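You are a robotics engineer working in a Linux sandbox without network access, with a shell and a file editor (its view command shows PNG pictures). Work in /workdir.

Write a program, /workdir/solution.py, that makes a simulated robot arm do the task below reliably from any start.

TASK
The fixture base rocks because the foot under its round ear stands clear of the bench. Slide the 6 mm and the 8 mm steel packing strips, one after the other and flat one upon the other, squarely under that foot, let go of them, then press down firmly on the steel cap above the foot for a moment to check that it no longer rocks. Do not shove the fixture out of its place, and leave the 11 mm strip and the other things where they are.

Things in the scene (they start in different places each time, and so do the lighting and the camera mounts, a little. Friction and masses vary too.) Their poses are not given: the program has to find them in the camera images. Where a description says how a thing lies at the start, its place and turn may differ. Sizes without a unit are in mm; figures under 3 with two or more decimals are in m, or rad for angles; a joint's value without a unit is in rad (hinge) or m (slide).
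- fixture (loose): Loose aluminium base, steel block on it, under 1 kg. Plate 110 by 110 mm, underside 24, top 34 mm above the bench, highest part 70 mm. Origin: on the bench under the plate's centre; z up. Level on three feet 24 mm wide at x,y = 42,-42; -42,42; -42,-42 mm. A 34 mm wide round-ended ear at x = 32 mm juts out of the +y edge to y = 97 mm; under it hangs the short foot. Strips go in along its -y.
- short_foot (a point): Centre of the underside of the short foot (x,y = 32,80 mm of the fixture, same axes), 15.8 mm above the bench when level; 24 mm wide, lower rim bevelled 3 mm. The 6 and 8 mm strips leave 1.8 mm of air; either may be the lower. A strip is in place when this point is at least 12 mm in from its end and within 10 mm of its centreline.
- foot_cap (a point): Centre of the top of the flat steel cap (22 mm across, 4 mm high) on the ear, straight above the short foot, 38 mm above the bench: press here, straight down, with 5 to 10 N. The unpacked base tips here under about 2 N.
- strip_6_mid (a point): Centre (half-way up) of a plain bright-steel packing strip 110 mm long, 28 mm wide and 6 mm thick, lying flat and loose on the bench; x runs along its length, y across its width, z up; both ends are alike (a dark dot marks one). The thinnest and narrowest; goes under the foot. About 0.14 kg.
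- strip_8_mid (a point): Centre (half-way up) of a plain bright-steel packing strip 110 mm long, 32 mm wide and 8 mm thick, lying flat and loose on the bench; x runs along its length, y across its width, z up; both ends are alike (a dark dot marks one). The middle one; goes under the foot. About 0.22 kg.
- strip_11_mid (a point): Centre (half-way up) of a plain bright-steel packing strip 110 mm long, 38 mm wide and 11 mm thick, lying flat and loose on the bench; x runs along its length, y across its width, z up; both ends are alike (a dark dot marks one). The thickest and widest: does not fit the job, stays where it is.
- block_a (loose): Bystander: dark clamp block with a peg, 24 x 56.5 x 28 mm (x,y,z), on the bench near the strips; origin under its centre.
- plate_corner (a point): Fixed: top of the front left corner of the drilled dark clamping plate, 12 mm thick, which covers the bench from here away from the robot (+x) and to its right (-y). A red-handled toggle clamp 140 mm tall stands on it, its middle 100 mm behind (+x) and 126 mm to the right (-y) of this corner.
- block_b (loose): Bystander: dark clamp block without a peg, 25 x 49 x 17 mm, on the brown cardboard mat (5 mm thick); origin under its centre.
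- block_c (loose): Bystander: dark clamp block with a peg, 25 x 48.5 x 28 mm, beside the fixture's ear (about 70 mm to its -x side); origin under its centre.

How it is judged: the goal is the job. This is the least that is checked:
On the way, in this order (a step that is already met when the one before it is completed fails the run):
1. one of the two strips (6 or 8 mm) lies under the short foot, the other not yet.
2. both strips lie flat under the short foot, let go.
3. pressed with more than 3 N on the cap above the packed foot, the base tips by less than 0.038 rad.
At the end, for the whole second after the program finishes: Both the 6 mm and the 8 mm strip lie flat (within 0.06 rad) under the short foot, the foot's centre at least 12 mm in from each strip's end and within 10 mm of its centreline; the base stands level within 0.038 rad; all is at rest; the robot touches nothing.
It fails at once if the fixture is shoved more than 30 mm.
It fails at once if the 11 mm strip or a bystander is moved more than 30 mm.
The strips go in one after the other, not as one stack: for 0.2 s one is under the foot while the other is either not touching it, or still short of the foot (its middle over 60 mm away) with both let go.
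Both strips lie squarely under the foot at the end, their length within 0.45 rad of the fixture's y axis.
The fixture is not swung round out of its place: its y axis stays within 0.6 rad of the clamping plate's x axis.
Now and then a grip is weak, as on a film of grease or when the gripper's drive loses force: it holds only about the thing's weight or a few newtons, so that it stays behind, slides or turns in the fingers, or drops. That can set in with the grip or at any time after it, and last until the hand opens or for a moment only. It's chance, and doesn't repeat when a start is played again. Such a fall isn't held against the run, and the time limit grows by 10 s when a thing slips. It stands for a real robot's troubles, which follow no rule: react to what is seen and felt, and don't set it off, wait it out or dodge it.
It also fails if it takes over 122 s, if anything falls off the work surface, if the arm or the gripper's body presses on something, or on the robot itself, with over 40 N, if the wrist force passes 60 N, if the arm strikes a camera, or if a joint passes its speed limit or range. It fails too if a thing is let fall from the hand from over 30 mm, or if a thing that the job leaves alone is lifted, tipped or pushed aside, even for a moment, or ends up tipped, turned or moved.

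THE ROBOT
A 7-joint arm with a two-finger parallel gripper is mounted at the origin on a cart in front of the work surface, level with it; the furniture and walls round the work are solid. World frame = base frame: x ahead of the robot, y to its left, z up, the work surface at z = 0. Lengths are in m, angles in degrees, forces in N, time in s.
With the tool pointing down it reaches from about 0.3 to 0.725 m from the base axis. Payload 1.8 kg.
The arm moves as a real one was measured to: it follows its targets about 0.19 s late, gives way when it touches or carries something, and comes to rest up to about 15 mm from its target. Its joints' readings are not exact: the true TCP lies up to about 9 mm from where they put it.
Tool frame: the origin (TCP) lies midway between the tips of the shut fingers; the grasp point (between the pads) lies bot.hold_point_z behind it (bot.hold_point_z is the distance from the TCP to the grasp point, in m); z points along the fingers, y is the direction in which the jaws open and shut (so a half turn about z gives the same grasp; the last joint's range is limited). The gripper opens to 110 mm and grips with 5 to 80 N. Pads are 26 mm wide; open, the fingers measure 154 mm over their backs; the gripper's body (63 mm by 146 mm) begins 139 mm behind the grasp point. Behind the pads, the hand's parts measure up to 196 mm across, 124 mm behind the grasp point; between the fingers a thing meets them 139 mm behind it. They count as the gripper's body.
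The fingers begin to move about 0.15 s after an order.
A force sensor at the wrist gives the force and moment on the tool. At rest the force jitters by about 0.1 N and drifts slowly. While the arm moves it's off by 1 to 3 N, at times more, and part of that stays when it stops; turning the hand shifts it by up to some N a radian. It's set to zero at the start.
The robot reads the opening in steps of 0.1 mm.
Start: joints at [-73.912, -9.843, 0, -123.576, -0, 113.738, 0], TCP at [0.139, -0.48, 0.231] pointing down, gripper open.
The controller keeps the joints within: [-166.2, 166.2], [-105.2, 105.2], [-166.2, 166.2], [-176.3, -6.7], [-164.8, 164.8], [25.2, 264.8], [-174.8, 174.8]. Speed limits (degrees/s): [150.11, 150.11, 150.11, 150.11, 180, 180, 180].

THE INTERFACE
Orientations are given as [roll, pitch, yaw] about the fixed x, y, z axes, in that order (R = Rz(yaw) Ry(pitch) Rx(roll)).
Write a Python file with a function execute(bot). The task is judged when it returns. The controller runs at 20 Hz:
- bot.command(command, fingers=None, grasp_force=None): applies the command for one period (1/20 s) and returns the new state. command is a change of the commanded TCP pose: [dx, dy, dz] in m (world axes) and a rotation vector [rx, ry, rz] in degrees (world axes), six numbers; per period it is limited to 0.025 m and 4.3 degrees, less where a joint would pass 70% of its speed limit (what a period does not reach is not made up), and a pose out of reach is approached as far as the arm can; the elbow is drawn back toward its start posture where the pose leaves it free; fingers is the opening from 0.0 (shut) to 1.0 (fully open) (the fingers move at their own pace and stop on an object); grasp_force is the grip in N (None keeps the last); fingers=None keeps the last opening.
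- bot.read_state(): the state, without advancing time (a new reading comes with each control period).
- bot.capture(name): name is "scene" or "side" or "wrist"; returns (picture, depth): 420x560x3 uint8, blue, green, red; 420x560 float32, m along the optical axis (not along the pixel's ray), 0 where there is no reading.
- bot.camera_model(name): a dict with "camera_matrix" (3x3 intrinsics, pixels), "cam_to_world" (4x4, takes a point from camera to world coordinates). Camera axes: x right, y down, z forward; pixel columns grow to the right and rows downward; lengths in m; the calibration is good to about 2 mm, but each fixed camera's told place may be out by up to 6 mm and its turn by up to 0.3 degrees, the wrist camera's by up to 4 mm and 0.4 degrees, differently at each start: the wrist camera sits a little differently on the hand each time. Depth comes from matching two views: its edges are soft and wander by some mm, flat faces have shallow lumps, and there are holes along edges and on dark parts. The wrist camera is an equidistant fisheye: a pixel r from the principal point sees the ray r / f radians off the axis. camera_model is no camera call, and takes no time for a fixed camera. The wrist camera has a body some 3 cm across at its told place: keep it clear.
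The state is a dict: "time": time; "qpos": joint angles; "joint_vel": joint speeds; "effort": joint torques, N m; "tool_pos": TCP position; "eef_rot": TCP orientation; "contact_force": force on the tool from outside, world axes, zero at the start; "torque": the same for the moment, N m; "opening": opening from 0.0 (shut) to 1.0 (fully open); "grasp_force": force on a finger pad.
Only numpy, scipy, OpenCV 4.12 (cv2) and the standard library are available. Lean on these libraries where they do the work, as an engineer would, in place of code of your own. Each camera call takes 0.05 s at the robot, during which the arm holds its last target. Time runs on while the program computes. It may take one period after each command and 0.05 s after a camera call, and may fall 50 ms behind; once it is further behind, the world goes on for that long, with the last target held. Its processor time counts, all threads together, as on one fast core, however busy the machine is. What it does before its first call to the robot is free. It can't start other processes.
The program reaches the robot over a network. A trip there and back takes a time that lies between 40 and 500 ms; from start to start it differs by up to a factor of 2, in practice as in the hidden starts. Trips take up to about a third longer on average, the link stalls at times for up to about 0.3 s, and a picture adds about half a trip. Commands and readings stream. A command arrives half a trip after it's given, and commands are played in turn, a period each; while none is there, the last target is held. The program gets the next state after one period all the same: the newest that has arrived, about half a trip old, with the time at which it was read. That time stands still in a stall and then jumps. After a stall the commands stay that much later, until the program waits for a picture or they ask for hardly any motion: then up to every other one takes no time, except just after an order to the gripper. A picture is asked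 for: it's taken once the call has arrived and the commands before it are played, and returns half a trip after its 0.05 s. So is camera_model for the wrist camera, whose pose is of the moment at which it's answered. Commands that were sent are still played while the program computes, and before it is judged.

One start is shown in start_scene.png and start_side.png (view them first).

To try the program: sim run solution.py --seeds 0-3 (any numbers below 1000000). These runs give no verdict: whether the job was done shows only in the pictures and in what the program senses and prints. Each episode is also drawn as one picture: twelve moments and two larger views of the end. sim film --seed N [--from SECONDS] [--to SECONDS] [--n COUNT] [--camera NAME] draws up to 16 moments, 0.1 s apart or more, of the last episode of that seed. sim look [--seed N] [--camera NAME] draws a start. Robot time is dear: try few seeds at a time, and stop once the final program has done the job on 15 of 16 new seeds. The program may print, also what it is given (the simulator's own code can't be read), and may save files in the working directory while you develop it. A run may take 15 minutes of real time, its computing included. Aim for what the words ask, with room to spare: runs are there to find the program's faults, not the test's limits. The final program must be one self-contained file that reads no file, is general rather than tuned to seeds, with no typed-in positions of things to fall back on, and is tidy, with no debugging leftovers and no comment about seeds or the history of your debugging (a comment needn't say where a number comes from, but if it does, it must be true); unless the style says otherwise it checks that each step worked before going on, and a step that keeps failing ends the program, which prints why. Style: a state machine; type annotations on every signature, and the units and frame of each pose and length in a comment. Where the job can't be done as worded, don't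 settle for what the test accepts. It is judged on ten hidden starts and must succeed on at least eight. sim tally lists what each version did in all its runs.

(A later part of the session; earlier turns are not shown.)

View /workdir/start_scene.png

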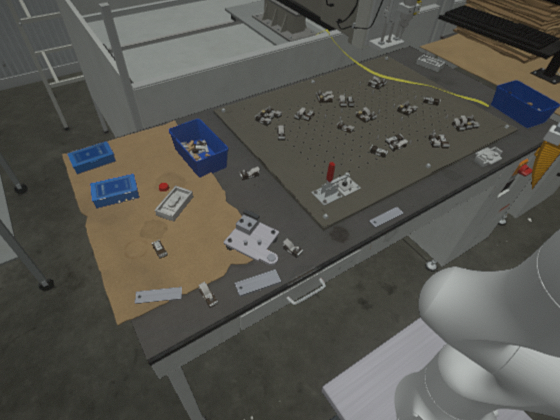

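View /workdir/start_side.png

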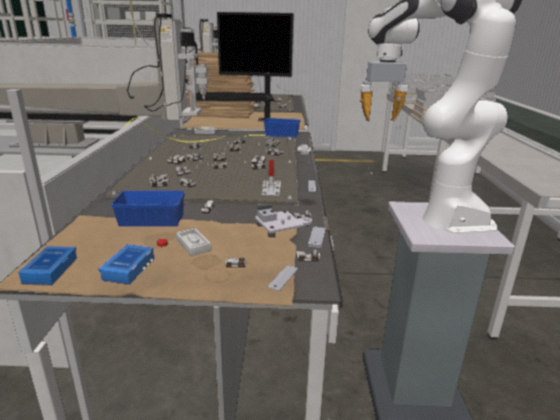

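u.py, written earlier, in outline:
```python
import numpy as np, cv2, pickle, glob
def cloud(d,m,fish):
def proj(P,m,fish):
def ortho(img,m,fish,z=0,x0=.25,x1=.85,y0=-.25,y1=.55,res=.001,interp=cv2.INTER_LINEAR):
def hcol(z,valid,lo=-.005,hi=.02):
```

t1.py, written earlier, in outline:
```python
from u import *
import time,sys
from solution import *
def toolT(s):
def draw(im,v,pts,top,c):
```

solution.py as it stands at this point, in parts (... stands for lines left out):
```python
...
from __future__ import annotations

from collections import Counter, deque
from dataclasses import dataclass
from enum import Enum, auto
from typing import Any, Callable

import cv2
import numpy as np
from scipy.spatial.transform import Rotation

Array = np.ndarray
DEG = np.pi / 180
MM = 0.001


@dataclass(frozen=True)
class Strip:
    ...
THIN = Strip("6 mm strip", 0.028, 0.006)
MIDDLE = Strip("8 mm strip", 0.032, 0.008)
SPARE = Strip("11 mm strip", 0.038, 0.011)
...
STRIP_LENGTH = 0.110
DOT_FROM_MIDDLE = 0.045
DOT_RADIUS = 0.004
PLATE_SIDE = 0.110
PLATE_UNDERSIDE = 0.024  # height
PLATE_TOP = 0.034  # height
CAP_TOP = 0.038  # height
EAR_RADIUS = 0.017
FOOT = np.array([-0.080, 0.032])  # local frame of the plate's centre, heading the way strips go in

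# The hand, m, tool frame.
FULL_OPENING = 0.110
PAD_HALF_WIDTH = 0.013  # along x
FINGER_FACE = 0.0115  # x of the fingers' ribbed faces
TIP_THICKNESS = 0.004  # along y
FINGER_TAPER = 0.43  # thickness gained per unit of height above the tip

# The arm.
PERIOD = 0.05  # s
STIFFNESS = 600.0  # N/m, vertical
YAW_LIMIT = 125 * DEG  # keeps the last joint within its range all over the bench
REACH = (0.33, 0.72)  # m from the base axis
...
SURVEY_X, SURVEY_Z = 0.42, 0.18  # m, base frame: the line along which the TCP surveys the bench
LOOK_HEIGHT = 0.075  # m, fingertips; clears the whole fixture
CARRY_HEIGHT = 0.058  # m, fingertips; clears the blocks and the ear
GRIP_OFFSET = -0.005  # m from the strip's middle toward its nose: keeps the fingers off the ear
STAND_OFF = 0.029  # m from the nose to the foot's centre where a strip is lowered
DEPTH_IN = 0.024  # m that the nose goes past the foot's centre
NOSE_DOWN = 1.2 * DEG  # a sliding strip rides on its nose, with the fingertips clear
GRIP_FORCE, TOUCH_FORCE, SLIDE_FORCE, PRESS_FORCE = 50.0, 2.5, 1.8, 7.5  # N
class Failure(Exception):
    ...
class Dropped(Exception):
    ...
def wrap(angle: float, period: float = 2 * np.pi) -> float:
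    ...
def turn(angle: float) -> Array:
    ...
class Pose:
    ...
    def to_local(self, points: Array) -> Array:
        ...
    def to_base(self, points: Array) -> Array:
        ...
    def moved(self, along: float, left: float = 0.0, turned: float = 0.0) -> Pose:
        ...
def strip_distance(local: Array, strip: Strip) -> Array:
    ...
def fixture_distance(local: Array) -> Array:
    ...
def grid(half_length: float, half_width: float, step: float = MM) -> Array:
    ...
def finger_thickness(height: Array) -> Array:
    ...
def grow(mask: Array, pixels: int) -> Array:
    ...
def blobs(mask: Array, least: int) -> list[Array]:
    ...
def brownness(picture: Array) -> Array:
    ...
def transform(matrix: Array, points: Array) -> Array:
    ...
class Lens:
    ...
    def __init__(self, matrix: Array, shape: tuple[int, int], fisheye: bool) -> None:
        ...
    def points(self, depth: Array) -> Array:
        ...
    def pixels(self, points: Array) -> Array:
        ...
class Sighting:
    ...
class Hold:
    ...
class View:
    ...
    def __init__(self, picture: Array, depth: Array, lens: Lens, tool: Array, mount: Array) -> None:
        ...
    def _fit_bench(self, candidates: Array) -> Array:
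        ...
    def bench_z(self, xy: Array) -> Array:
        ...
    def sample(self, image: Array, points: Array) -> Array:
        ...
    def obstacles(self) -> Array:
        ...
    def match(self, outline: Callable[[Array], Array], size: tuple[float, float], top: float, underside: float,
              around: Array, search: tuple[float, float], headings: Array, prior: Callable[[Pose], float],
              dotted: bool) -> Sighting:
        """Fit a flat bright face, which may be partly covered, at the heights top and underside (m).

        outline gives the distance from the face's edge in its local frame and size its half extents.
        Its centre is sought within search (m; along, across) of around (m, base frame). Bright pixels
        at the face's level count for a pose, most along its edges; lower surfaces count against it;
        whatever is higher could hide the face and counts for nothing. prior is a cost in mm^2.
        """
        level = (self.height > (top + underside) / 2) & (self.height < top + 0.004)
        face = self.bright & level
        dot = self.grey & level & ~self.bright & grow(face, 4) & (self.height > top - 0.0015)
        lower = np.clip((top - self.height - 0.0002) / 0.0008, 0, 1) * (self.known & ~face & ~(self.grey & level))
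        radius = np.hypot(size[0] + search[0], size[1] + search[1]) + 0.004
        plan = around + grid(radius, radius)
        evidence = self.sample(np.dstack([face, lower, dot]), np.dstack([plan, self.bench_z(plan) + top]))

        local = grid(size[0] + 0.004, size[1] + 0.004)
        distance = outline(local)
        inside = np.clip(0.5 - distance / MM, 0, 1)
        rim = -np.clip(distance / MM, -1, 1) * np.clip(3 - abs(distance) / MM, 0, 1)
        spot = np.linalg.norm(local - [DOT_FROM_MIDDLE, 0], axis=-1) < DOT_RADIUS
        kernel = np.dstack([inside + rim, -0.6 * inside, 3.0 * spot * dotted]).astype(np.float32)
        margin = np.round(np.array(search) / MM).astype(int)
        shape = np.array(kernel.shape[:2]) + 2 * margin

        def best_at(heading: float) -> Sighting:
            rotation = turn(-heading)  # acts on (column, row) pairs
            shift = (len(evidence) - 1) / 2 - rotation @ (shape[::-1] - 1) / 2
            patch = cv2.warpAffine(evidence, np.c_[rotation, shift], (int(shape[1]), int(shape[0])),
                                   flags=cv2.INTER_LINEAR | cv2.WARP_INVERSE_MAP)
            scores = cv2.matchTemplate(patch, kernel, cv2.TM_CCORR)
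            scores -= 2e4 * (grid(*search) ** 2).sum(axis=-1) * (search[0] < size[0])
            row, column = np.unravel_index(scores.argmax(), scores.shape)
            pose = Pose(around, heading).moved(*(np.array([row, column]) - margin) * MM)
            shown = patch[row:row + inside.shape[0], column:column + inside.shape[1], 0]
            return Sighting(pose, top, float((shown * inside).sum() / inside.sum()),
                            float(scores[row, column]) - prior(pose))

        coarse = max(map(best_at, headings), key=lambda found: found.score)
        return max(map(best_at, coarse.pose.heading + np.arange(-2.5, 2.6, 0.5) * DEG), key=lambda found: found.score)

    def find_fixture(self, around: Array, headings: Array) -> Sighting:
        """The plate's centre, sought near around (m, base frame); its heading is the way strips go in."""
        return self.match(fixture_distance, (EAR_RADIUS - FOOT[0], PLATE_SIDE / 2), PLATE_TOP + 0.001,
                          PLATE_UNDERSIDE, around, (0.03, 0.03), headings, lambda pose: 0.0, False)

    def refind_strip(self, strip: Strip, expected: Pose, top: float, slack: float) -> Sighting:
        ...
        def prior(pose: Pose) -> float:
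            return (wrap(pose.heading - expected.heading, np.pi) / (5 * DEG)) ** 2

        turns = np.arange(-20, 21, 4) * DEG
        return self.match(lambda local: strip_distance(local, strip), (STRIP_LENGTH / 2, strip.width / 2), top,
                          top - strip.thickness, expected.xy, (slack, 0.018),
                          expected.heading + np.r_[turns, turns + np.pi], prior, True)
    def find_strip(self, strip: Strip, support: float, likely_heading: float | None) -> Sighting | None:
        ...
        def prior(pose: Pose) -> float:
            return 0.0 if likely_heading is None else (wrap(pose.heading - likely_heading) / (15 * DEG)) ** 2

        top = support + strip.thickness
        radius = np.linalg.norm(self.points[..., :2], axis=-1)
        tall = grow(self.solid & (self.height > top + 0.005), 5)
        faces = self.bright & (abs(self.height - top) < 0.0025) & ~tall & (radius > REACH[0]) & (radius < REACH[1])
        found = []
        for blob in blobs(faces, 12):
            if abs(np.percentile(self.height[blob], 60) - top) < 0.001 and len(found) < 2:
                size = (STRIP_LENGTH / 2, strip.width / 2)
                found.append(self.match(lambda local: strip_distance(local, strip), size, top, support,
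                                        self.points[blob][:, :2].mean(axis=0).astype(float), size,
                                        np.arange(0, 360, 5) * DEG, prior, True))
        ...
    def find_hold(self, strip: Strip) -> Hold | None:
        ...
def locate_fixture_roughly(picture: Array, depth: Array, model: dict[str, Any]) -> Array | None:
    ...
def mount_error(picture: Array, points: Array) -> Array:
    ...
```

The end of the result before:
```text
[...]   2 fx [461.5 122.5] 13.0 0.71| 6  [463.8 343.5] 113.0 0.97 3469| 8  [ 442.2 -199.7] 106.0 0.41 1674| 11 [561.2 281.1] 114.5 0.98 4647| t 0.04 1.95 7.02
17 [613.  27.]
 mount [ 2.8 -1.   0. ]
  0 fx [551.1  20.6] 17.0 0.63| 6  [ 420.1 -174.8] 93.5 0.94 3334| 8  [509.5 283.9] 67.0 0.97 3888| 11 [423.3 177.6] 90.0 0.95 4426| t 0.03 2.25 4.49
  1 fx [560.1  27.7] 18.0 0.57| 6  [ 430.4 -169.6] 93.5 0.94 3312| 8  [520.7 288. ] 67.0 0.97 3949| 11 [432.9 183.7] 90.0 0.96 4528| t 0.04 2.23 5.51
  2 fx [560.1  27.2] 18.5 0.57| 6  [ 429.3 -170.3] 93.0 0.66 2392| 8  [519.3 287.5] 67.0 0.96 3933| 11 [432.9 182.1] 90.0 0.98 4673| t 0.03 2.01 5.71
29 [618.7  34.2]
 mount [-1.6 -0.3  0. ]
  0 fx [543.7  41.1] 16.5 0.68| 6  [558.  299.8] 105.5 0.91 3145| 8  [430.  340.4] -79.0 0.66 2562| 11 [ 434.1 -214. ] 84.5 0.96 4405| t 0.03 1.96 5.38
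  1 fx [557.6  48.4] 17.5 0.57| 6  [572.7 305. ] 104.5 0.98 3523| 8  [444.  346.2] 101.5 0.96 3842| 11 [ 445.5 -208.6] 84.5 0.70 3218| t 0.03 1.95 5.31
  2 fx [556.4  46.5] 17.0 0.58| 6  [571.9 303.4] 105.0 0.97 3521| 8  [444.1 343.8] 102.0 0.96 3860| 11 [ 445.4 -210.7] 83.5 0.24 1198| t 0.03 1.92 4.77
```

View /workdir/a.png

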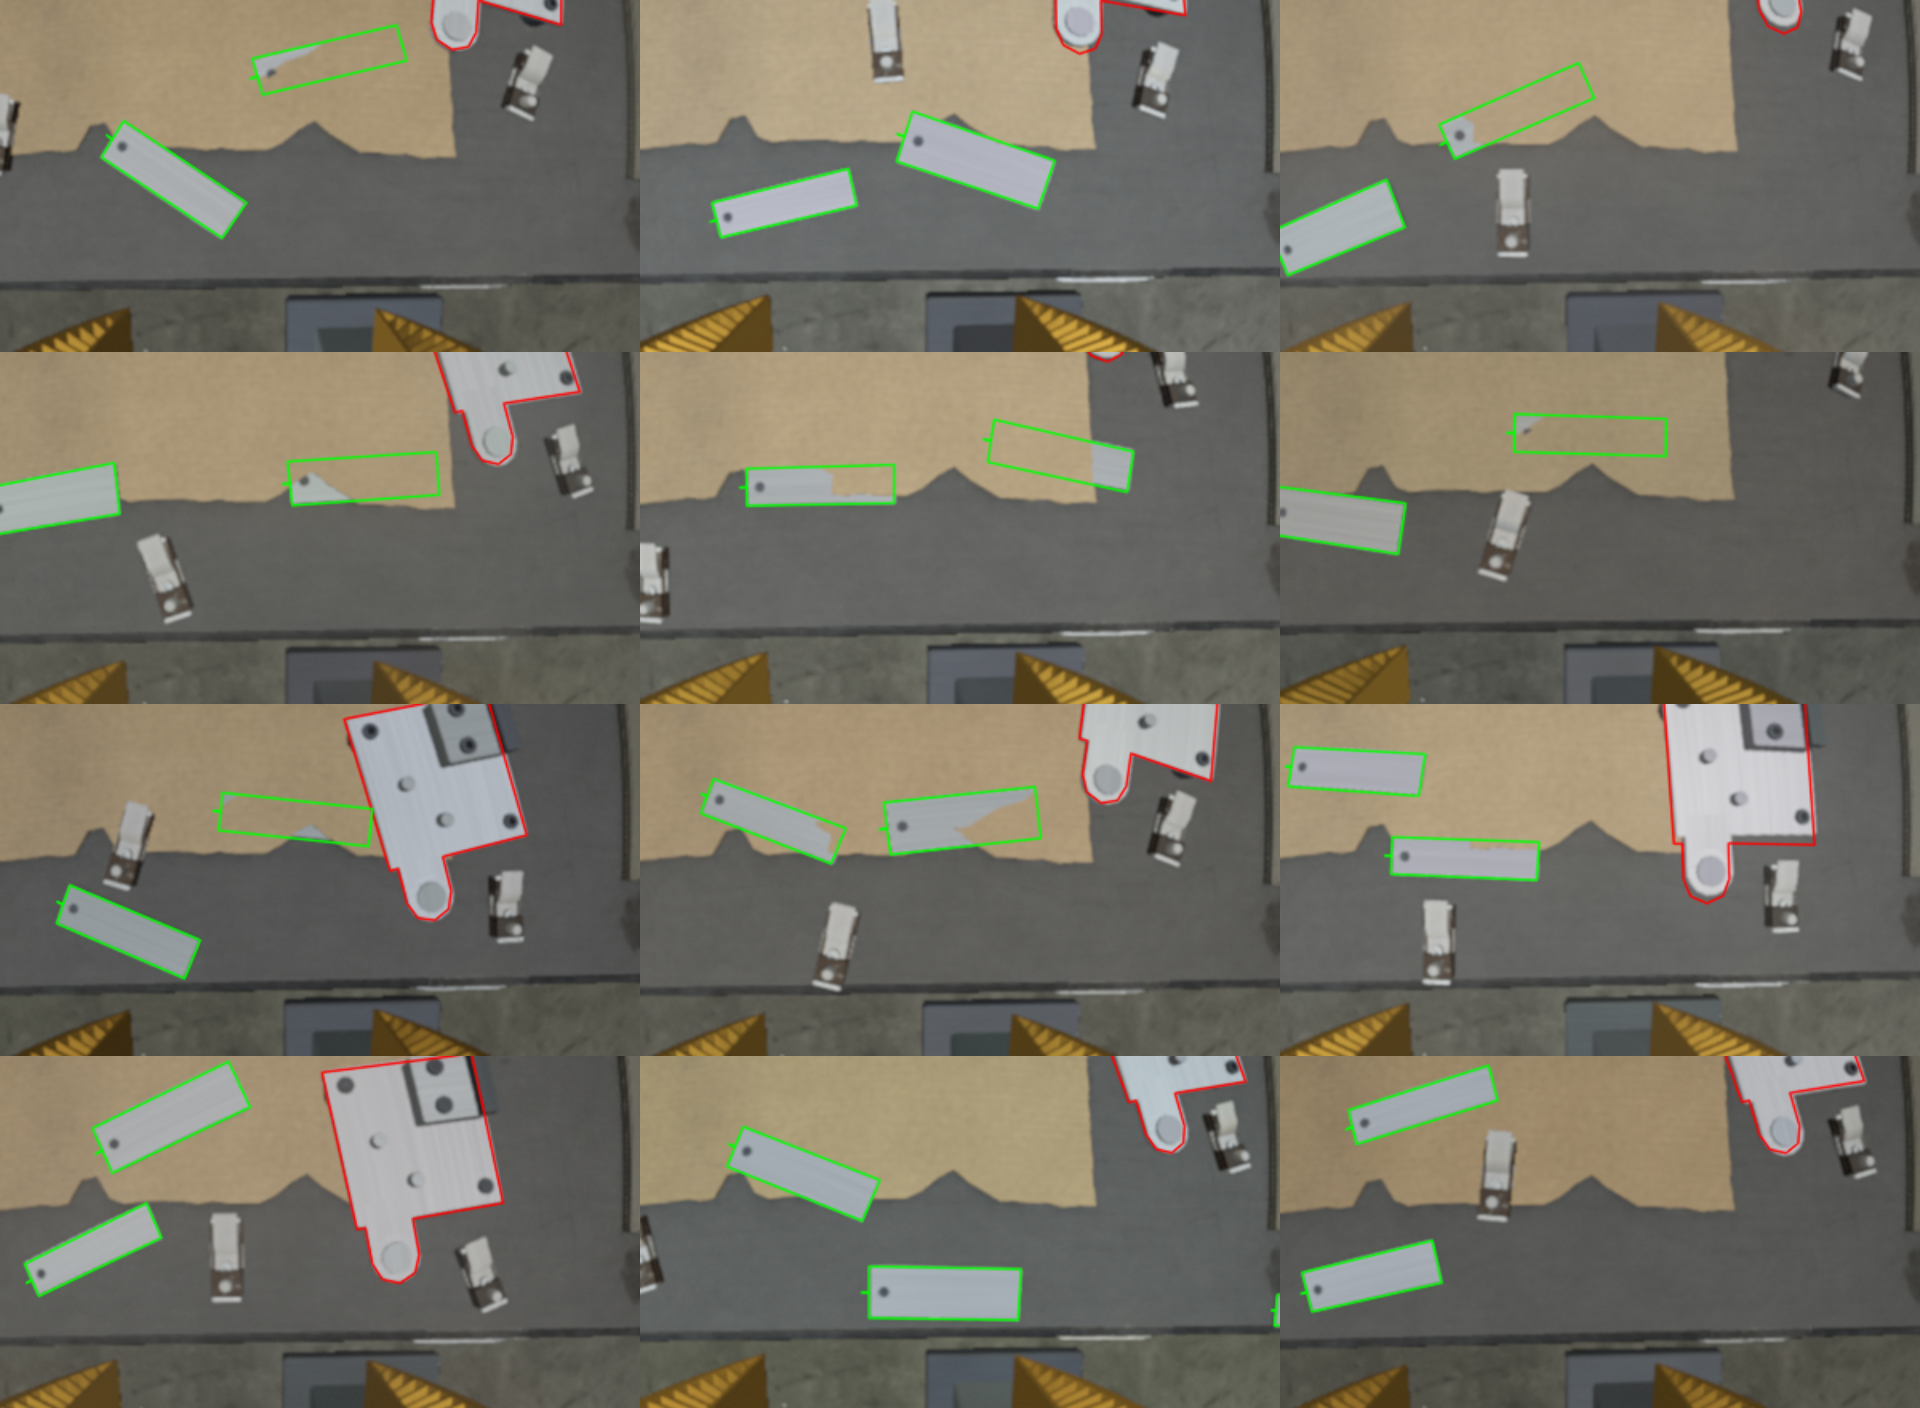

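```bash
cd /workdir; python3 - <<'E'
s=open('solution.py').read()
s=s.replace("import numpy as np\nfrom scipy.spatial","import numpy as np\nfrom scipy import fft\nfrom scipy.spatial")
s=s.replace("FINGER_FACE = 0.0115","FINGER_FACE = 0.012")
s=s.replace("""        shape = np.array(kernel.shape[:2]) + 2 * margin
""","""        shape = np.array(kernel.shape[:2]) + 2 * margin
        padded = [fft.next_fast_len(int(length), real=True) for length in shape]
        spectrum = fft.rfft2(kernel.transpose(2, 0, 1), padded).conj()
        straying = pull * (grid(*search) ** 2).sum(axis=-1) / MM ** 2
""")
s=s.replace("""            scores = cv2.matchTemplate(patch, kernel, cv2.TM_CCORR)
            scores -= 2e4 * (grid(*search) ** 2).sum(axis=-1) * (search[0] < size[0])
""","""            scores = fft.irfft2((fft.rfft2(patch.transpose(2, 0, 1), padded) * spectrum).sum(axis=0), padded)
            scores = scores[:straying.shape[0], :straying.shape[1]] - straying
""")
s=s.replace("""prior: Callable[[Pose], float],
              dotted: bool) -> Sighting:""","""prior: Callable[[Pose], float],
              pull: float, dotted: bool) -> Sighting:""")
s=s.replace("""counts for nothing. prior is a cost in mm^2.
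""","""counts for nothing. prior is a cost in mm^2, and pull
        the cost of each mm^2 of squared distance from around.
""")
s=s.replace("lambda pose: 0.0, False)","lambda pose: 0.0, 0.0, False)")
s=s.replace("turns + np.pi], prior, True)","turns + np.pi], prior, 0.05, True)")
s=s.replace("* DEG, prior, True))","* DEG, prior, 0.0, True))")
s+='''

# ---------------------------------------------------------------- motion

def orientation(hand: Array) -> Rotation:
    return Rotation.from_rotvec([hand[3], hand[4], 0.0]) * Rotation.from_euler("xyz", [np.pi, 0.0, hand[5]])


class Arm:
    """Drives the soft, late arm along a reference hand pose and trims out its standing error."""

    TRIM_GAIN = 1.1  # 1/s
    FORCE_GAIN = 1.1  # 1/s
    LAG = (5, 17)  # periods by which a reading may trail the reference

    def __init__(self, bot: Any) -> None:
        self.bot = bot
        self.state = bot.read_state()
        self.reference = self.hand()  # hand pose
        self.sent = self.reference.copy()  # hand pose: the controller's target
        self.trim = np.zeros(6)  # target less reference
        self.trimmed = np.ones(6)  # 1 for each coordinate whose error is being trimmed
        self.history = deque([self.reference.copy()] * self.LAG[1], maxlen=self.LAG[1])
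        self.forces = deque([np.zeros(3)], maxlen=3)  # N, base frame
        self.force_zero = np.zeros(3)  # N, base frame
        self.leaning: float | None = None  # N to keep on whatever is below, in place of a height
        self.opening = FULL_OPENING  # m, as ordered
        self.held_width: float | None = None  # m

    def tool(self) -> Array:
        """Tool frame to base frame, 4x4."""
        matrix = np.eye(4)
        matrix[:3, :3] = Rotation.from_euler("xyz", self.state["eef_rot"], degrees=True).as_matrix()
        matrix[:3, 3] = self.state["tool_pos"]
        return matrix

    def hand(self) -> Array:
        """The hand pose as read."""
        tool = self.tool()
        return np.r_[tool[:3, 3], tool[1, 2], -tool[0, 2], np.arctan2(tool[1, 0], tool[0, 0])]

    def gap(self) -> float:
        """Distance between the pads, m."""
        return self.state["opening"] * FULL_OPENING

    def force(self) -> Array:
        """Force on the tool since zero_force, N, base frame."""
        return np.mean(self.forces, axis=0) - self.force_zero

    def zero_force(self) -> None:
        self.force_zero = np.mean(self.forces, axis=0)

    def tick(self) -> None:
        """Send one period's command and take in the newest reading."""
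        target = self.reference + self.trim
        rotation = (orientation(target) * orientation(self.sent).inv()).as_rotvec(degrees=True)
        last_time = self.state["time"]
        self.state = self.bot.command([*(target - self.sent)[:3], *rotation],
                                      fingers=self.opening / FULL_OPENING, grasp_force=GRIP_FORCE)
        self.sent = target
        self.history.append(self.reference.copy())
        if self.state["time"] > last_time:
            self.forces.append(np.array(self.state["contact_force"]))
            self._correct()
        if self.held_width is not None and self.gap() < self.held_width - 0.004:
            self.held_width = None
            raise Dropped

    def _correct(self) -> None:
        # The delay is not known, so the error is taken to the nearest of the recent references.
        errors = (np.array(self.history)[:-self.LAG[0]] - self.hand()) * self.trimmed
        scale = np.array([1, 1, 1, 0.2, 0.2, 0.2])  # m per unit
        if self.leaning is not None:
            errors[:, 2] = 0.0
            shortfall = self.leaning - self.force()[2]
            self.reference[2] -= np.clip(self.FORCE_GAIN * shortfall / STIFFNESS, -0.02, 0.012) * PERIOD
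        error = errors[np.linalg.norm(errors * scale, axis=1).argmin()]
        if np.linalg.norm(np.ptp(np.array(self.history), axis=0) * scale) < 0.07:
            self.trim += self.TRIM_GAIN * PERIOD * np.clip(error, -0.008 / scale, 0.008 / scale)

    def wait(self, duration: float) -> None:
        for _ in range(round(duration / PERIOD)):
            self.tick()

    def glide(self, goal: Array, speed: float = 0.28, stop: Callable[[], bool] | None = None) -> bool:
        """Move the reference smoothly to a hand pose at a mean speed (m/s). False if stop cut it short."""
        change = goal - self.reference
        duration = max(np.linalg.norm(change[:3]) / speed, abs(change[5]) / (55 * DEG), 0.3)
        phase = np.linspace(0, 1, int(np.ceil(duration / PERIOD)) + 1)
        for share in np.diff(phase ** 2 * (3 - 2 * phase)):
            self.reference += share * change
            self.tick()
            if stop is not None and stop():
                return False
        return True

    def rise_to(self, z: float, speed: float = 0.09) -> None:
        """Leave any contact and go straight to z (m, base frame)."""
        self.leaning, self.trimmed = None, np.ones(6)
        goal = self.reference.copy()
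        goal[2] = z
        self.glide(goal, speed)

    def settle(self, along: float, across: float, timeout: float = 3.0) -> bool:
        """Wait until the TCP is within these distances (m) of its reference along tool x and y, and upright."""
        for _ in range(round(timeout / PERIOD)):
            self.tick()
            error = self.hand() - self.reference
            planar = abs(error[:2] @ turn(self.reference[5]))
            if (planar[0] < along and planar[1] < across and (self.leaning is not None or abs(error[2]) < 0.004)
                    and abs(error[3:5]).max() < 0.6 * DEG and abs(error[5]) < 1.5 * DEG):
                return True
        return False

    def come_to_rest(self) -> None:
        trimmed, self.trimmed = self.trimmed, np.zeros(6)
        self.wait(0.4)
        for _ in range(30):
            if abs(np.array(self.state["joint_vel"])).max() < 1.5:  # degrees/s
                break
            self.tick()
        self.trimmed = trimmed

    def lean(self, force: float, timeout: float = 3.5) -> bool:
        """Sink until the hand bears on what is below with about this force (N), and keep it so."""
        self.leaning = force
        for _ in range(round(timeout / PERIOD)):
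            self.tick()
            if self.force()[2] > 0.75 * force:
                return True
        return False

    def set_fingers(self, opening: float) -> None:
        """Order an opening (m) and wait until the fingers have stopped."""
        self.opening = opening
        start, gaps = self.state["time"], deque(maxlen=3)
        while self.state["time"] < start + 2.0:
            last_time = self.state["time"]
            self.tick()
            if self.state["time"] > last_time:
                gaps.append(self.gap())
            arrived = abs(self.gap() - opening) < 0.001 or (opening == 0 and self.state["grasp_force"] > 0.5)
            if len(gaps) == 3 and np.ptp(gaps) < 0.0003 and arrived:
                return


# ---------------------------------------------------------------- planning

@dataclass(frozen=True)
class Grip:
    along: float  # m, in the strip's local frame
    left: float  # m, in the strip's local frame
    opening: float  # m
    room: float  # m, the least free space between the strip and an obstacle, less a finger


def outline_points(strip: Strip, sighting: Sighting) -> Array:
    """Rows of [x, y, height] (m, base frame) all over a strip, its covered parts too."""
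    xy = sighting.pose.to_base(grid(STRIP_LENGTH / 2, strip.width / 2, 0.002).reshape(-1, 2))
    return np.c_[xy, np.full(len(xy), sighting.top)]


def plan_grip(strip: Strip, sighting: Sighting, obstacles: Array, play: float, may_turn: bool) -> Grip:
    """The grip nearest the strip's middle that has room for both fingers; play (m) is wanted at each pad."""
    local = sighting.pose.to_local(obstacles[:, :2])
    rise = obstacles[:, 2] - (sighting.top - strip.thickness)
    own = (strip_distance(local, strip) < 0.004) & (obstacles[:, 2] < sighting.top + 0.004)
    keep = ~own & (rise > 0.003) & (abs(local).max(axis=1) < 0.09)
    local, free = local[keep], abs(local[keep, 1]) - strip.width / 2 - finger_thickness(rise[keep])

    def grip_at(along: float) -> Grip:
        beside = abs(local[:, 0] - along) < PAD_HALF_WIDTH + 0.006
        rooms = [np.sort(np.r_[free[beside & (side * local[:, 1] > 0)], np.ones(4)])[3] for side in (1, -1)]
        left, right = (np.clip(max(room / 2, room - 0.007), 0.003, play) for room in rooms)
        left, right = min(left, right + 0.006), min(right, left + 0.006)
        return Grip(along, (left - right) / 2, strip.width + left + right, min(rooms))

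    def cost(grip: Grip) -> float:
        return abs(grip.along - GRIP_OFFSET) + 8 * max(0.013 - grip.room, 0.0) + 0.01 * (grip.along > 0.002)

    return min(map(grip_at, np.arange(-0.038, 0.039 if may_turn else 0.002, 0.003)), key=cost)


def lane_room(lane: Pose, obstacles: Array) -> float:
    """Free space (m) beside a strip and the opened fingers on their way to the foot at the lane's origin."""
    local = lane.to_local(obstacles[:, :2])
    beside = abs(local[:, 1]) - MIDDLE.width / 2 - 0.007 - finger_thickness(obstacles[:, 2])
    behind = -local[:, 0] - STAND_OFF - STRIP_LENGTH
    room = np.maximum(beside, behind)[local[:, 0] < -0.010]
    return float(np.sort(np.r_[room, np.ones(4)])[3])


def facing(pose: Pose, wanted: float) -> Pose:
    """The same strip, with the end as its nose that is nearer the wanted heading and in the wrist's range."""
    ends = [end for end in (pose.moved(0.0), pose.moved(0.0, turned=np.pi)) if abs(end.heading) <= YAW_LIMIT]
    return min(ends, key=lambda end: abs(wrap(end.heading - wanted)))


# ---------------------------------------------------------------- the job

class State(Enum):
    SURVEY = auto()
    LOCATE = auto()
    GRASP = auto()
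    LIFT = auto()
    CARRY = auto()
    LOWER = auto()
    SLIDE = auto()
    RELEASE = auto()
    INSPECT = auto()
    PUT_DOWN = auto()
    SEARCH = auto()
    PRESS = auto()
    DONE = auto()


class Job:
    """The state machine. Each state's method checks its own result and returns the next state."""

    MOST_SETBACKS = 4  # for each strip, and for the press

    def __init__(self, bot: Any) -> None:
        self.bot, self.arm = bot, Arm(bot)
        self.lens: Lens | None = None
        self.mount = np.eye(4)  # wrist camera frame to tool frame
        self.view: View  # the latest
        self.fixture: Pose  # the plate's centre
        self.lane_turn = 0.0  # rad by which the strips' way in differs from the fixture's axis
        self.strips: dict[Strip, Sighting] = {}  # where each was last known to lie
        self.waiting: list[Strip] = []  # still to go in, next first
        self.packed: list[Strip] = []  # under the foot, lowest first
        self.grip: Grip
        self.hold: Hold
        self.setbacks: Counter[str] = Counter()

    def run(self) -> None:
        state = State.SURVEY
        while state is not State.DONE:
            try:
                state = getattr(self, state.name.lower())()
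            except Dropped:
                state = self.setback("it slipped out of the fingers", State.SEARCH)

    def setback(self, reason: str, retry: State) -> State:
        subject = self.strip.name if self.waiting else "press"
        self.setbacks[subject] += 1
        if self.setbacks[subject] > self.MOST_SETBACKS:
            raise Failure(f"{subject}: {reason}, after {self.MOST_SETBACKS} earlier setbacks")
        print(f"{self.arm.state['time']:.1f} s, {subject}: {reason}; going on with {retry.name}")
        return retry

    # ---- shared steps

    @property
    def strip(self) -> Strip:
        return self.waiting[0]

    @property
    def stack_height(self) -> float:
        return sum(strip.thickness for strip in self.packed)

    @property
    def lane(self) -> Pose:
        """The foot's centre, heading the way the strips go in."""
        return self.fixture.moved(*FOOT, self.lane_turn)

    def hand_at(self, pose: Pose, height: float, nose_down: float = 0.0) -> Array:
        """The hand pose square to the bench, tips at a height (m) over a pose, pitched by nose_down (rad)."""
        slope_x, slope_y, _ = self.view.plane
        tilt = np.array([slope_y, -slope_x]) + nose_down * turn(pose.heading)[:, 1]
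        return np.r_[pose.xy, self.view.bench_z(pose.xy) + height, tilt, pose.heading]

    def rise(self, height: float) -> None:
        self.arm.rise_to(self.view.bench_z(self.arm.reference[:2]) + height)

    def look(self) -> View:
        self.arm.come_to_rest()
        picture, depth = self.bot.capture("wrist")
        self.arm.state = self.bot.read_state()
        tool = self.arm.tool()
        if self.lens is None:
            model = self.bot.camera_model("wrist")
            self.arm.state = self.bot.read_state()
            self.lens = Lens(np.array(model["camera_matrix"]), depth.shape, fisheye=True)
            self.mount = np.linalg.inv(self.arm.tool()) @ np.array(model["cam_to_world"])
            self.mount[:3, 3] -= mount_error(picture, transform(self.mount, self.lens.points(depth)))
        self.view = View(picture, depth, self.lens, tool, self.mount)
        return self.view

    def refind_fixture(self) -> None:
        found = self.view.find_fixture(self.fixture.xy, self.fixture.heading + np.arange(-12, 13, 4) * DEG)
        if found.seen < 0.25:
            raise Failure("the fixture is no longer where it was seen")
        self.fixture = found.pose

    def known_obstacles(self, but: list[Strip]) -> Array:
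        """Rows of [x, y, height] (m, base frame): what the latest view shows, and strips under the mat."""
        buried = [outline_points(strip, sighting) for strip, sighting in self.strips.items()
                  if strip not in but and strip not in self.packed and sighting.seen < 0.85]
        return np.vstack([self.view.obstacles(), *buried])

    def in_lane(self, sighting: Sighting) -> bool:
        """Whether the strip lies at the right level, in line with the foot, so that it needs only sliding."""
        along, left = self.lane.to_local(sighting.pose.xy)
        return (abs(sighting.top - self.strip.thickness - self.stack_height) < 0.002 and abs(left) < 0.015
                and -0.10 < along < 0 and abs(wrap(sighting.pose.heading - self.lane.heading, np.pi)) < 15 * DEG)

    def lowering_pose(self, nose_at: float, height: float) -> Array:
        """The hand pose that has the held strip's nose at nose_at (m along the lane) and at a height (m)."""
        pitch = NOSE_DOWN - self.hold.droop
        return self.hand_at(self.lane.moved(nose_at - self.hold.nose),
                            height + self.hold.below + pitch * self.hold.nose, pitch)

    def let_go(self) -> None:
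        self.arm.held_width, self.arm.leaning = None, None
        self.arm.set_fingers(self.strip.width + 0.014)
        self.rise(LOOK_HEIGHT)

    # ---- states

    def survey(self) -> State:
        """Find the fixture and the strips; choose the way in and the order."""
        middle = locate_fixture_roughly(*self.bot.capture("scene"), self.bot.camera_model("scene"))
        if middle is None:
            raise Failure("the scene camera does not show the fixture")
        views = []
        for x, y, z in ((SURVEY_X, middle[1] - 0.22, SURVEY_Z + 0.02),
                        (max(SURVEY_X, middle[0] - 0.17), middle[1] + 0.04, SURVEY_Z - 0.04),
                        (SURVEY_X, middle[1] + 0.23, SURVEY_Z)):
            self.arm.glide(np.array([x, y, z, 0.0, 0.0, 0.0]))
            views.append(self.look())
        fixture = views[1].find_fixture(middle, np.arange(0, 360, 5) * DEG)
        if fixture.seen < 0.4:
            raise Failure("the wrist camera does not show the fixture")
        self.fixture = fixture.pose
        self.find_strips(views)

        self.view = views[1]
        obstacles = self.known_obstacles(but=[THIN, MIDDLE])
        obstacles = obstacles[(obstacles[:, 2] > MIDDLE.thickness + 0.002)
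                              & (fixture_distance(self.fixture.to_local(obstacles[:, :2])) > 0.006)]
        turns = np.arange(-15, 16, 3) * DEG
        self.lane_turn = max(turns, key=lambda angle: min(lane_room(self.lane.moved(0.0, turned=angle), obstacles),
                                                          0.008) - 0.002 * abs(angle))
        if lane_room(self.lane, obstacles) < -0.005:
            raise Failure("something that must stay where it is blocks the way to the foot")
        thin_in_way = lane_room(self.lane, outline_points(THIN, self.strips[THIN])) < 0.015
        middle_in_way = lane_room(self.lane, outline_points(MIDDLE, self.strips[MIDDLE])) < 0.0
        self.waiting = [THIN, MIDDLE] if thin_in_way and not middle_in_way else [MIDDLE, THIN]
        return State.LOCATE

    def find_strips(self, views: list[View]) -> None:
        """Take each strip's best sighting; one that is mostly covered likely lies like the others."""
        def best(strip: Strip, likely_heading: float | None) -> Sighting | None:
            found = filter(None, (view.find_strip(strip, 0.0, likely_heading) for view in views))
            return max(found, key=lambda sighting: sighting.score, default=None)

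        found = {strip: best(strip, None) for strip in (THIN, MIDDLE, SPARE)}
        plain = [each.pose.heading for each in found.values() if each is not None and each.seen > 0.5]
        for strip, sighting in found.items():
            if sighting is not None and sighting.seen < 0.12 and plain:
                sighting = best(strip, float(np.angle(np.exp(1j * np.array(plain)).sum())))
            if sighting is not None:
                self.strips[strip] = sighting
            elif strip is not SPARE:
                raise Failure(f"the {strip.name} is nowhere to be seen")

    def locate(self) -> State:
        """Look at the next strip from close above and plan the grip."""
        known = self.strips[self.strip]
        pose = facing(known.pose, known.pose.heading)
        for may_turn in (True, False):
            self.arm.opening = 0.07
            self.arm.glide(self.hand_at(pose.moved(-0.030), LOOK_HEIGHT))
            found = self.look().refind_strip(self.strip, pose, known.top, 0.025)
            if found.seen < 0.3 * min(known.seen, 0.5):
                return self.setback("it is not where it was last seen", State.SEARCH)
            pose = facing(found.pose, pose.heading)
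            self.strips[self.strip] = found = Sighting(pose, found.top, found.seen, found.score)
            may_turn &= abs(wrap(pose.heading + np.pi)) <= YAW_LIMIT
            self.grip = plan_grip(self.strip, found, self.known_obstacles(but=[self.strip]),
                                  0.009 if found.seen > 0.3 else 0.015, may_turn)
            if self.grip.along < 0.002:
                break
            pose = pose.moved(0.0, turned=np.pi)
        if self.grip.room < 0.002:
            raise Failure(f"there is no room for the fingers beside the {self.strip.name}")
        return State.GRASP

    def grasp(self) -> State:
        """Feel for the surface beside the strip and close the fingers on it."""
        arm, known = self.arm, self.strips[self.strip]
        spot = known.pose.moved(self.grip.along, self.grip.left)
        support = known.top - self.strip.thickness
        arm.opening = self.grip.opening
        arm.glide(self.hand_at(spot, 0.045), 0.08)
        if self.grip.room < 0.02:
            arm.settle(0.003, 0.0015)
        arm.glide(self.hand_at(spot, known.top + 0.008), 0.05)
        arm.settle(0.003, 0.002)
        arm.zero_force()
        if support > 0:
            arm.glide(self.hand_at(spot, support + 0.002), 0.02)
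            arm.settle(0.003, 0.002, 1.0)
        else:
            arm.glide(self.hand_at(spot, -0.001), 0.025)
            arm.trimmed[:3] = 0
            touched = arm.lean(TOUCH_FORCE)
            if not touched or arm.hand()[2] - self.view.bench_z(spot.xy) > 0.0055:
                self.rise(LOOK_HEIGHT)
                return self.setback("the fingers did not reach the bench", State.LOCATE)
            arm.leaning = 1.0
        arm.trimmed[:3] = 0
        arm.set_fingers(0.0)
        if abs(arm.gap() - self.strip.width) > 0.0018:
            reason = f"the fingers closed to {arm.gap() / MM:.1f} mm"
            arm.leaning = None
            arm.set_fingers(self.grip.opening)
            self.rise(LOOK_HEIGHT)
            return self.setback(reason, State.SEARCH)
        arm.held_width = self.strip.width
        self.hold = Hold(STRIP_LENGTH / 2 - self.grip.along, 0.0, 0.0)
        return State.SLIDE if self.in_lane(known) else State.LIFT

    def lift(self) -> State:
        """Draw the strip out from under the fixture if need be, lift it and see how it is held."""
        arm, known = self.arm, self.strips[self.strip]
        body = grid(STRIP_LENGTH / 2, self.strip.width / 2, 0.004)
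        shifts = sorted(np.arange(-0.09, 0.091, 0.005), key=abs)
        shift = min(shifts, key=lambda along: fixture_distance(
            self.fixture.to_local(known.pose.moved(along).to_base(body))).min() < 0.012)
        if abs(shift) > MM:
            spot = Pose(arm.reference[:2].copy(), arm.reference[5]).moved(shift)
            arm.leaning, arm.trimmed = None, np.ones(6)
            arm.glide(self.hand_at(spot, known.top - self.strip.thickness + 0.002), 0.04)
            arm.settle(0.004, 0.004, 1.5)
            self.strips[self.strip] = Sighting(known.pose.moved(shift), known.top, known.seen, known.score)
        self.rise(CARRY_HEIGHT)
        hold = self.look().find_hold(self.strip)
        if hold is None:
            arm.held_width = None
            return self.setback("it did not come up with the hand", State.SEARCH)
        self.hold = hold
        if not self.is_held_well():
            return self.setback("it is held askew", State.PUT_DOWN)
        return State.CARRY

    def is_held_well(self) -> bool:
        return 0.051 < self.hold.nose < 0.100 and abs(self.hold.droop) < 5 * DEG

    def carry(self) -> State:
        """Bring the strip over the lane; measure the fixture and the hold again from there."""
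        self.arm.glide(self.lowering_pose(-STAND_OFF, CARRY_HEIGHT), 0.2)
        hold = self.look().find_hold(self.strip)
        self.refind_fixture()
        if hold is None:
            return self.setback("it has turned in the fingers", State.PUT_DOWN)
        self.hold = hold
        return State.LOWER if self.is_held_well() else self.setback("it has moved in the fingers", State.PUT_DOWN)

    def lower(self) -> State:
        """Set the nose down in front of the foot, on the bench or on the first strip."""
        arm = self.arm
        arm.glide(self.lowering_pose(-STAND_OFF, CAP_TOP + 0.008), 0.04)
        arm.settle(0.005, 0.005, 2.0)
        arm.glide(self.lowering_pose(-STAND_OFF, self.stack_height + 0.007), 0.05)
        arm.settle(0.004, 0.002)
        arm.zero_force()
        touching = self.lowering_pose(-STAND_OFF, self.stack_height)
        arm.glide(touching, 0.02)
        if not arm.lean(SLIDE_FORCE) or arm.hand()[2] > touching[2] + 0.003:
            return self.setback("it did not come down at the expected height", State.LIFT)
        return State.SLIDE

    def slide(self) -> State:
        """Slide the strip in, riding lightly on its nose; stop if it meets anything."""
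        arm = self.arm
        arm.leaning, arm.trimmed = SLIDE_FORCE, np.ones(6)
        start, goal = arm.reference.copy(), self.lowering_pose(DEPTH_IN, self.stack_height)
        goal[2] = arm.reference[2]
        if not arm.glide(goal, 0.022, stop=lambda: -arm.force()[:2] @ turn(self.lane.heading)[:, 0] > 5.0):
            start[2] = arm.reference[2]
            arm.glide(start, 0.04)
            self.note_where_held()
            self.let_go()
            return self.setback("it met something on its way in", State.SEARCH)
        arm.settle(0.0015, 0.0015, 2.0)
        return State.RELEASE

    def note_where_held(self) -> None:
        hand = self.arm.hand()
        pose = Pose(hand[:2], hand[5]).moved(self.hold.nose - STRIP_LENGTH / 2)
        self.strips[self.strip] = Sighting(pose, self.stack_height + self.strip.thickness, 0.0, 0.0)

    def release(self) -> State:
        self.note_where_held()
        self.arm.trimmed[:3] = 0
        self.let_go()
        return State.INSPECT

    def inspect(self) -> State:
        """Check that the strip lies under the foot, as far as the mat lets it be seen."""
        known = self.strips[self.strip]
        self.arm.opening = 0.08
        self.arm.glide(self.hand_at(self.lane.moved(-0.075), LOOK_HEIGHT), 0.1)
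        found = self.look().refind_strip(self.strip, known.pose, known.top, 0.06)
        self.refind_fixture()
        self.strips[self.strip] = found
        along, left = facing(found.pose, self.lane.heading).to_local(self.lane.xy)
        depth_in = STRIP_LENGTH / 2 - along
        skew = wrap(found.pose.heading - self.fixture.heading, np.pi)
        print(f"{self.strip.name}: {depth_in / MM:.0f} mm in, {left / MM:.0f} mm off centre, "
              f"{skew / DEG:.0f} degrees off square, {found.seen:.0%} in sight")
        if found.score < -300:
            return self.setback("it is not under the foot", State.SEARCH)
        if depth_in < 0.016 or abs(left) > 0.007 or abs(skew) > 0.38:
            return self.setback("it is not well under the foot", State.LOCATE)
        self.packed.append(self.waiting.pop(0))
        return State.LOCATE if self.waiting else State.PRESS

    def put_down(self) -> State:
        """Lay a badly held strip down below the hand, to take it afresh."""
        arm = self.arm
        spot = Pose(arm.reference[:2].copy(), arm.reference[5])
        arm.zero_force()
        arm.glide(self.hand_at(spot, self.stack_height + 0.004), 0.03, stop=lambda: arm.force()[2] > 4.0)
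        arm.trimmed[:3] = 0
        arm.lean(4.0)
        self.note_where_held()
        self.let_go()
        return State.SEARCH

    def search(self) -> State:
        """Look for a strip that is not where it should be, around where the hand last had it."""
        arm = self.arm
        arm.leaning, arm.opening = None, self.strip.width + 0.014
        here = Pose(arm.hand()[:2], arm.reference[5])
        self.rise(LOOK_HEIGHT)
        arm.opening = FULL_OPENING
        for spot in (here, self.strips[self.strip].pose):
            arm.glide(self.hand_at(Pose(spot.xy - [0.04, 0.0], 0.0), SURVEY_Z - 0.04))
            view = self.look()
            for support in {0.0, self.stack_height}:
                found = view.find_strip(self.strip, support, None)
                if found is not None:
                    self.strips[self.strip] = found
                    return State.LOCATE
        raise Failure(f"the {self.strip.name} is lost")

    def press(self) -> State:
        """Press on the cap with the shut fingers and feel that it hardly gives."""
        arm, cap = self.arm, self.lane
        arm.opening = 0.0
        arm.glide(self.hand_at(cap, LOOK_HEIGHT - 0.01), 0.09)
        arm.glide(self.hand_at(cap, CAP_TOP + 0.008), 0.05)
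        arm.settle(0.002, 0.002)
        arm.zero_force()
        arm.glide(self.hand_at(cap, CAP_TOP - 0.004), 0.02)
        arm.trimmed[:] = 0
        pressed = arm.lean(PRESS_FORCE)
        arm.wait(1.5)
        force, give = arm.force()[2], self.view.bench_z(cap.xy) + CAP_TOP - arm.hand()[2]
        print(f"pressed with {force:.1f} N; the cap stood {give / MM:.1f} mm below its level height")
        self.rise(LOOK_HEIGHT + 0.02)
        arm.come_to_rest()
        if not pressed or force < 5.0:
            return self.setback("the force did not build up", State.PRESS)
        if give > 0.006:
            raise Failure("the base still rocks")
        return State.DONE


def execute(bot: Any) -> None:
    try:
        Job(bot).run()
        print("done: the foot is packed and the base stands firm")
    except Failure as failure:
        print(f"stopped: {failure}")
'''
open('solution.py','w').write(s)
E
cat > hook.py <<'E'

import pickle as _pk, time as _tm
_D={'log':[],'views':[],'ev':[]}
_tick=Arm.tick
def _t(self):
    try:_tick(self)
    finally:
        s=self.state
        _D['log'].append(np.r_[s['time'],self.reference,self.hand(),self.trim,self.force(),self.gap(),s['grasp_force'],s['torque'],s['contact_force']])
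Arm.tick=_t
_vi=View.__init__
def _v(self,p,d,lens,tool,mount):
    _D['views'].append((p,d,(lens.focal,lens.centre),tool,mount.copy(),_D['log'][-1][0],[]));self._rec=_D['views'][-1][6];_vi(self,p,d,lens,tool,mount)
View.__init__=_v
_m=View.match
def _mm(self,*a):
    r=_m(self,*a);self._rec.append((r.pose.xy,r.pose.heading,r.top,r.seen,r.score,a[1]));return r
View.match=_mm
_fh=View.find_hold
def _h(self,*a):
    r=_fh(self,*a);_D['hold']=r
    _say('hold '+('None' if r is None else '%.1f/%.1f/%.1f'%(r.nose*1e3,r.below*1e3,r.droop/DEG)));return r
View.find_hold=_h
_L=[]
def _say(x):_L.append(x)
_ln=Arm.lean
def _l(self,*a,**k):
    r=_ln(self,*a,**k);h=self.hand();_say('z%.1f'%((h[2]-_D['job'].view.bench_z(h[:2]))*1e3));return r
Arm.lean=_l
for _s in State:
    if _s is State.DONE: continue
    def _mk(f,n):
        def g(self):
            _D['job']=self;_D['ev'].append((self.arm.state['time'],n));_say('|%s@%.0f'%(n,self.arm.state['time']));r=f(self)
            if n=='survey':_say('foot %s %.0f turn %.0f %s %s'%(np.round(self.lane.xy*1e3),self.fixture.heading/DEG,self.lane_turn/DEG,self.waiting[0].name[0],{k.name[:2]:round(v.seen,2) for k,v in self.strips.items()}))
            if n=='locate' and r is State.GRASP:_say('grip %.0f/%.0f/%.0f/%.0f'%tuple(np.array([self.grip.along,self.grip.left,self.grip.opening,self.grip.room])*1e3))
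            if n=='grasp':_say('gap %.1f'%(self.arm.gap()*1e3))
            return r
        return g
    setattr(Job,_s.name.lower(),_mk(getattr(Job,_s.name.lower()),_s.name.lower()))
_ex=execute
def execute(bot):
    try:_ex(bot)
    finally:
        print(' '.join(_L));_D.pop('job',0);_D.pop('hold',0);fn='d/r_%d.pkl'%int(_tm.time()*1e6);_pk.dump(_D,open(fn,'wb'));print(fn)
E
cat > go.sh <<'E'
#!/bin/bash
# usage: go.sh seeds...
cat solution.py hook.py $EXTRA > dbg.py
one(){ o=$(sim run dbg.py --seeds $1 2>&1); f=$(echo "$o" | grep -o 'd/r_[0-9]*.pkl'); [ -n "$f" ] && mv $f d/run$1.pkl; echo "$o" | grep -v -e 'd/r_' -e '^1 run' -e 'printed:'; }
for s in "$@"; do one $s; done
E
chmod +x go.sh
cat > show.py <<'E'
from u import *
from t1 import *
D=pickle.load(open(f'd/run{sys.argv[1]}.pkl','rb'));L=np.array(D['log'])
if len(sys.argv)>2: L=L[(L[:,0]>float(sys.argv[2]))&(L[:,0]<float(sys.argv[3]))]
e=L[:,7:13]-L[:,1:7]
plot(L[:,0],[('z',np.clip(L[:,[3,9]].T*1e3,-15,40)),('err',np.clip(e[:,:3].T*1e3,-10,10)),('rot',np.clip(e[:,3:].T/DEG,-2,2)),('trim',L[:,13:16].T*1e3),('F',L[:,19:22].T),('gap,gf',[L[:,22]*1e3,L[:,23]])],'a.png',W=1900)
def getview(i):
    p,d,(f,c),T,M,t,rec=D['views'][i];K=np.array([[f,0,c[0]],[0,f,c[1]],[0,0,1]]);return View(p,d,Lens(K,d.shape,True),T,M)
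ims=[]
for i,(p,d,_,T,M,t,rec) in enumerate(D['views']):
    v=getview(i);im=p.copy()
    for xy,h,top,seen,sc,size in rec:
        P=Pose(xy,h);draw(im,v,P.to_base(FX if size[1]>.03 else rect(Strip('',size[1]*2,0))),top,(0,0,255) if size[1]>.03 else (0,255,0))
    cv2.putText(im,'%d t=%.1f'%(i,t),(5,20),0,.6,(0,255,255),2);ims.append(im[:340,40:520])
while len(ims)%4: ims.append(ims[0]*0)
cv2.imwrite('b.png',np.vstack([np.hstack(ims[i:i+4]) for i in range(0,len(ims),4)]))
E
OMP_NUM_THREADS=1 python3 t1.py | head -10; ./go.sh 0; python3 show.py 0
```

```text
2 [637.7  53.1]
 mount [-2.8  0.1  0. ]
  0 fx [579.1  76.4] -7.0 0.54| 6  [553.5 164.5] 106.5 0.16 633| 8  [462.8 278.4] 56.0 0.97 3829| 11 [ 428.2 -232. ] 100.5 0.97 4570| t 0.03 0.25 0.34
  1 fx [588.5  82.4] -6.0 0.43| 6  [564.5 166.6] 106.0 0.15 615| 8  [474.4 281.2] 56.0 0.96 3838| 11 [ 438.6 -225.5] 100.5 0.57 2652| t 0.03 0.19 0.32
  2 fx [588.3  82. ] -5.5 0.42| 6  [563.7 165.3] 107.0 0.13 592| 8  [473.2 280.3] 55.5 0.96 3891| 11 [ 438.3 -227.1] 99.5 0.15 751| t 0.03 0.16 0.34
5 [635.4  66.5]
 mount [2.8 0.4 0. ]
  0 fx [580.9  89.3] -4.0 0.54| 6  [444.9 301.6] 102.5 0.96 3359| 8  [ 441.4 -212.8] 89.0 0.97 3897| 11 [477.6 158.2] 72.5 0.97 4563| t 0.03 0.16 0.35
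  1 fx [585.4  92.5] 0.0 0.37| 6  [456.1 305.2] 102.5 0.96 3419| 8  [ 451.4 -209.5] 89.0 0.74 2959| 11 [489.2 161. ] 73.0 0.97 4609| t 0.03 0.18 0.33
  2 fx [586.1  92.8] -1.5 0.38| 6  [454.9 303.2] 102.5 0.93 3284| 8  [ 450.2 -210.2] 87.5 0.31 1304| 11 [487.6 160.2] 73.0 0.97 4588| t 0.03 0.16 0.32
seed 0: ran (72.1 s, 1.82 s of it while the program computed)
  peaks (forces smoothed over 0.04 s; joint_speed as a share of its limit): {'wrist_N': 3.93, 'joint_speed': 0.58}
    23.1 s, 8 mm strip: the fingers closed to 50.0 mm; going on with SEARCH
    35.7 s, 8 mm strip: the fingers closed to 50.0 mm; going on with SEARCH
    47.6 s, 8 mm strip: the fingers closed to 50.0 mm; going on with SEARCH
    58.8 s, 8 mm strip: the fingers closed to 50.0 mm; going on with SEARCH
    stopped: 8 mm strip: the fingers closed to 50.0 mm, after 4 earlier setbacks
    |survey@0 foot [471. 103.] 32 turn 0 8 {'6 ': 0.94, '8 ': 0.96, '11': 0.98} |locate@11 grip -5/0/50/29 |grasp@17 z-3.8 gap 50.0 |search@23 |locate@26 grip -5/0/50/30 |grasp@29 z-3.8 gap 50.0 |search@36 |locate@39 grip -5/0/50/29 |grasp@42 z-3.8 gap 50.0 |search@48 |locate@51 grip -5/0/50/29 |grasp@53 z-3.8 gap 50.0 |search@59 |locate@62 grip -5/0/50/26 |grasp@65 z-3.8
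seed 0 drawn, picture: /workdir/pics/film_15_0.png
```

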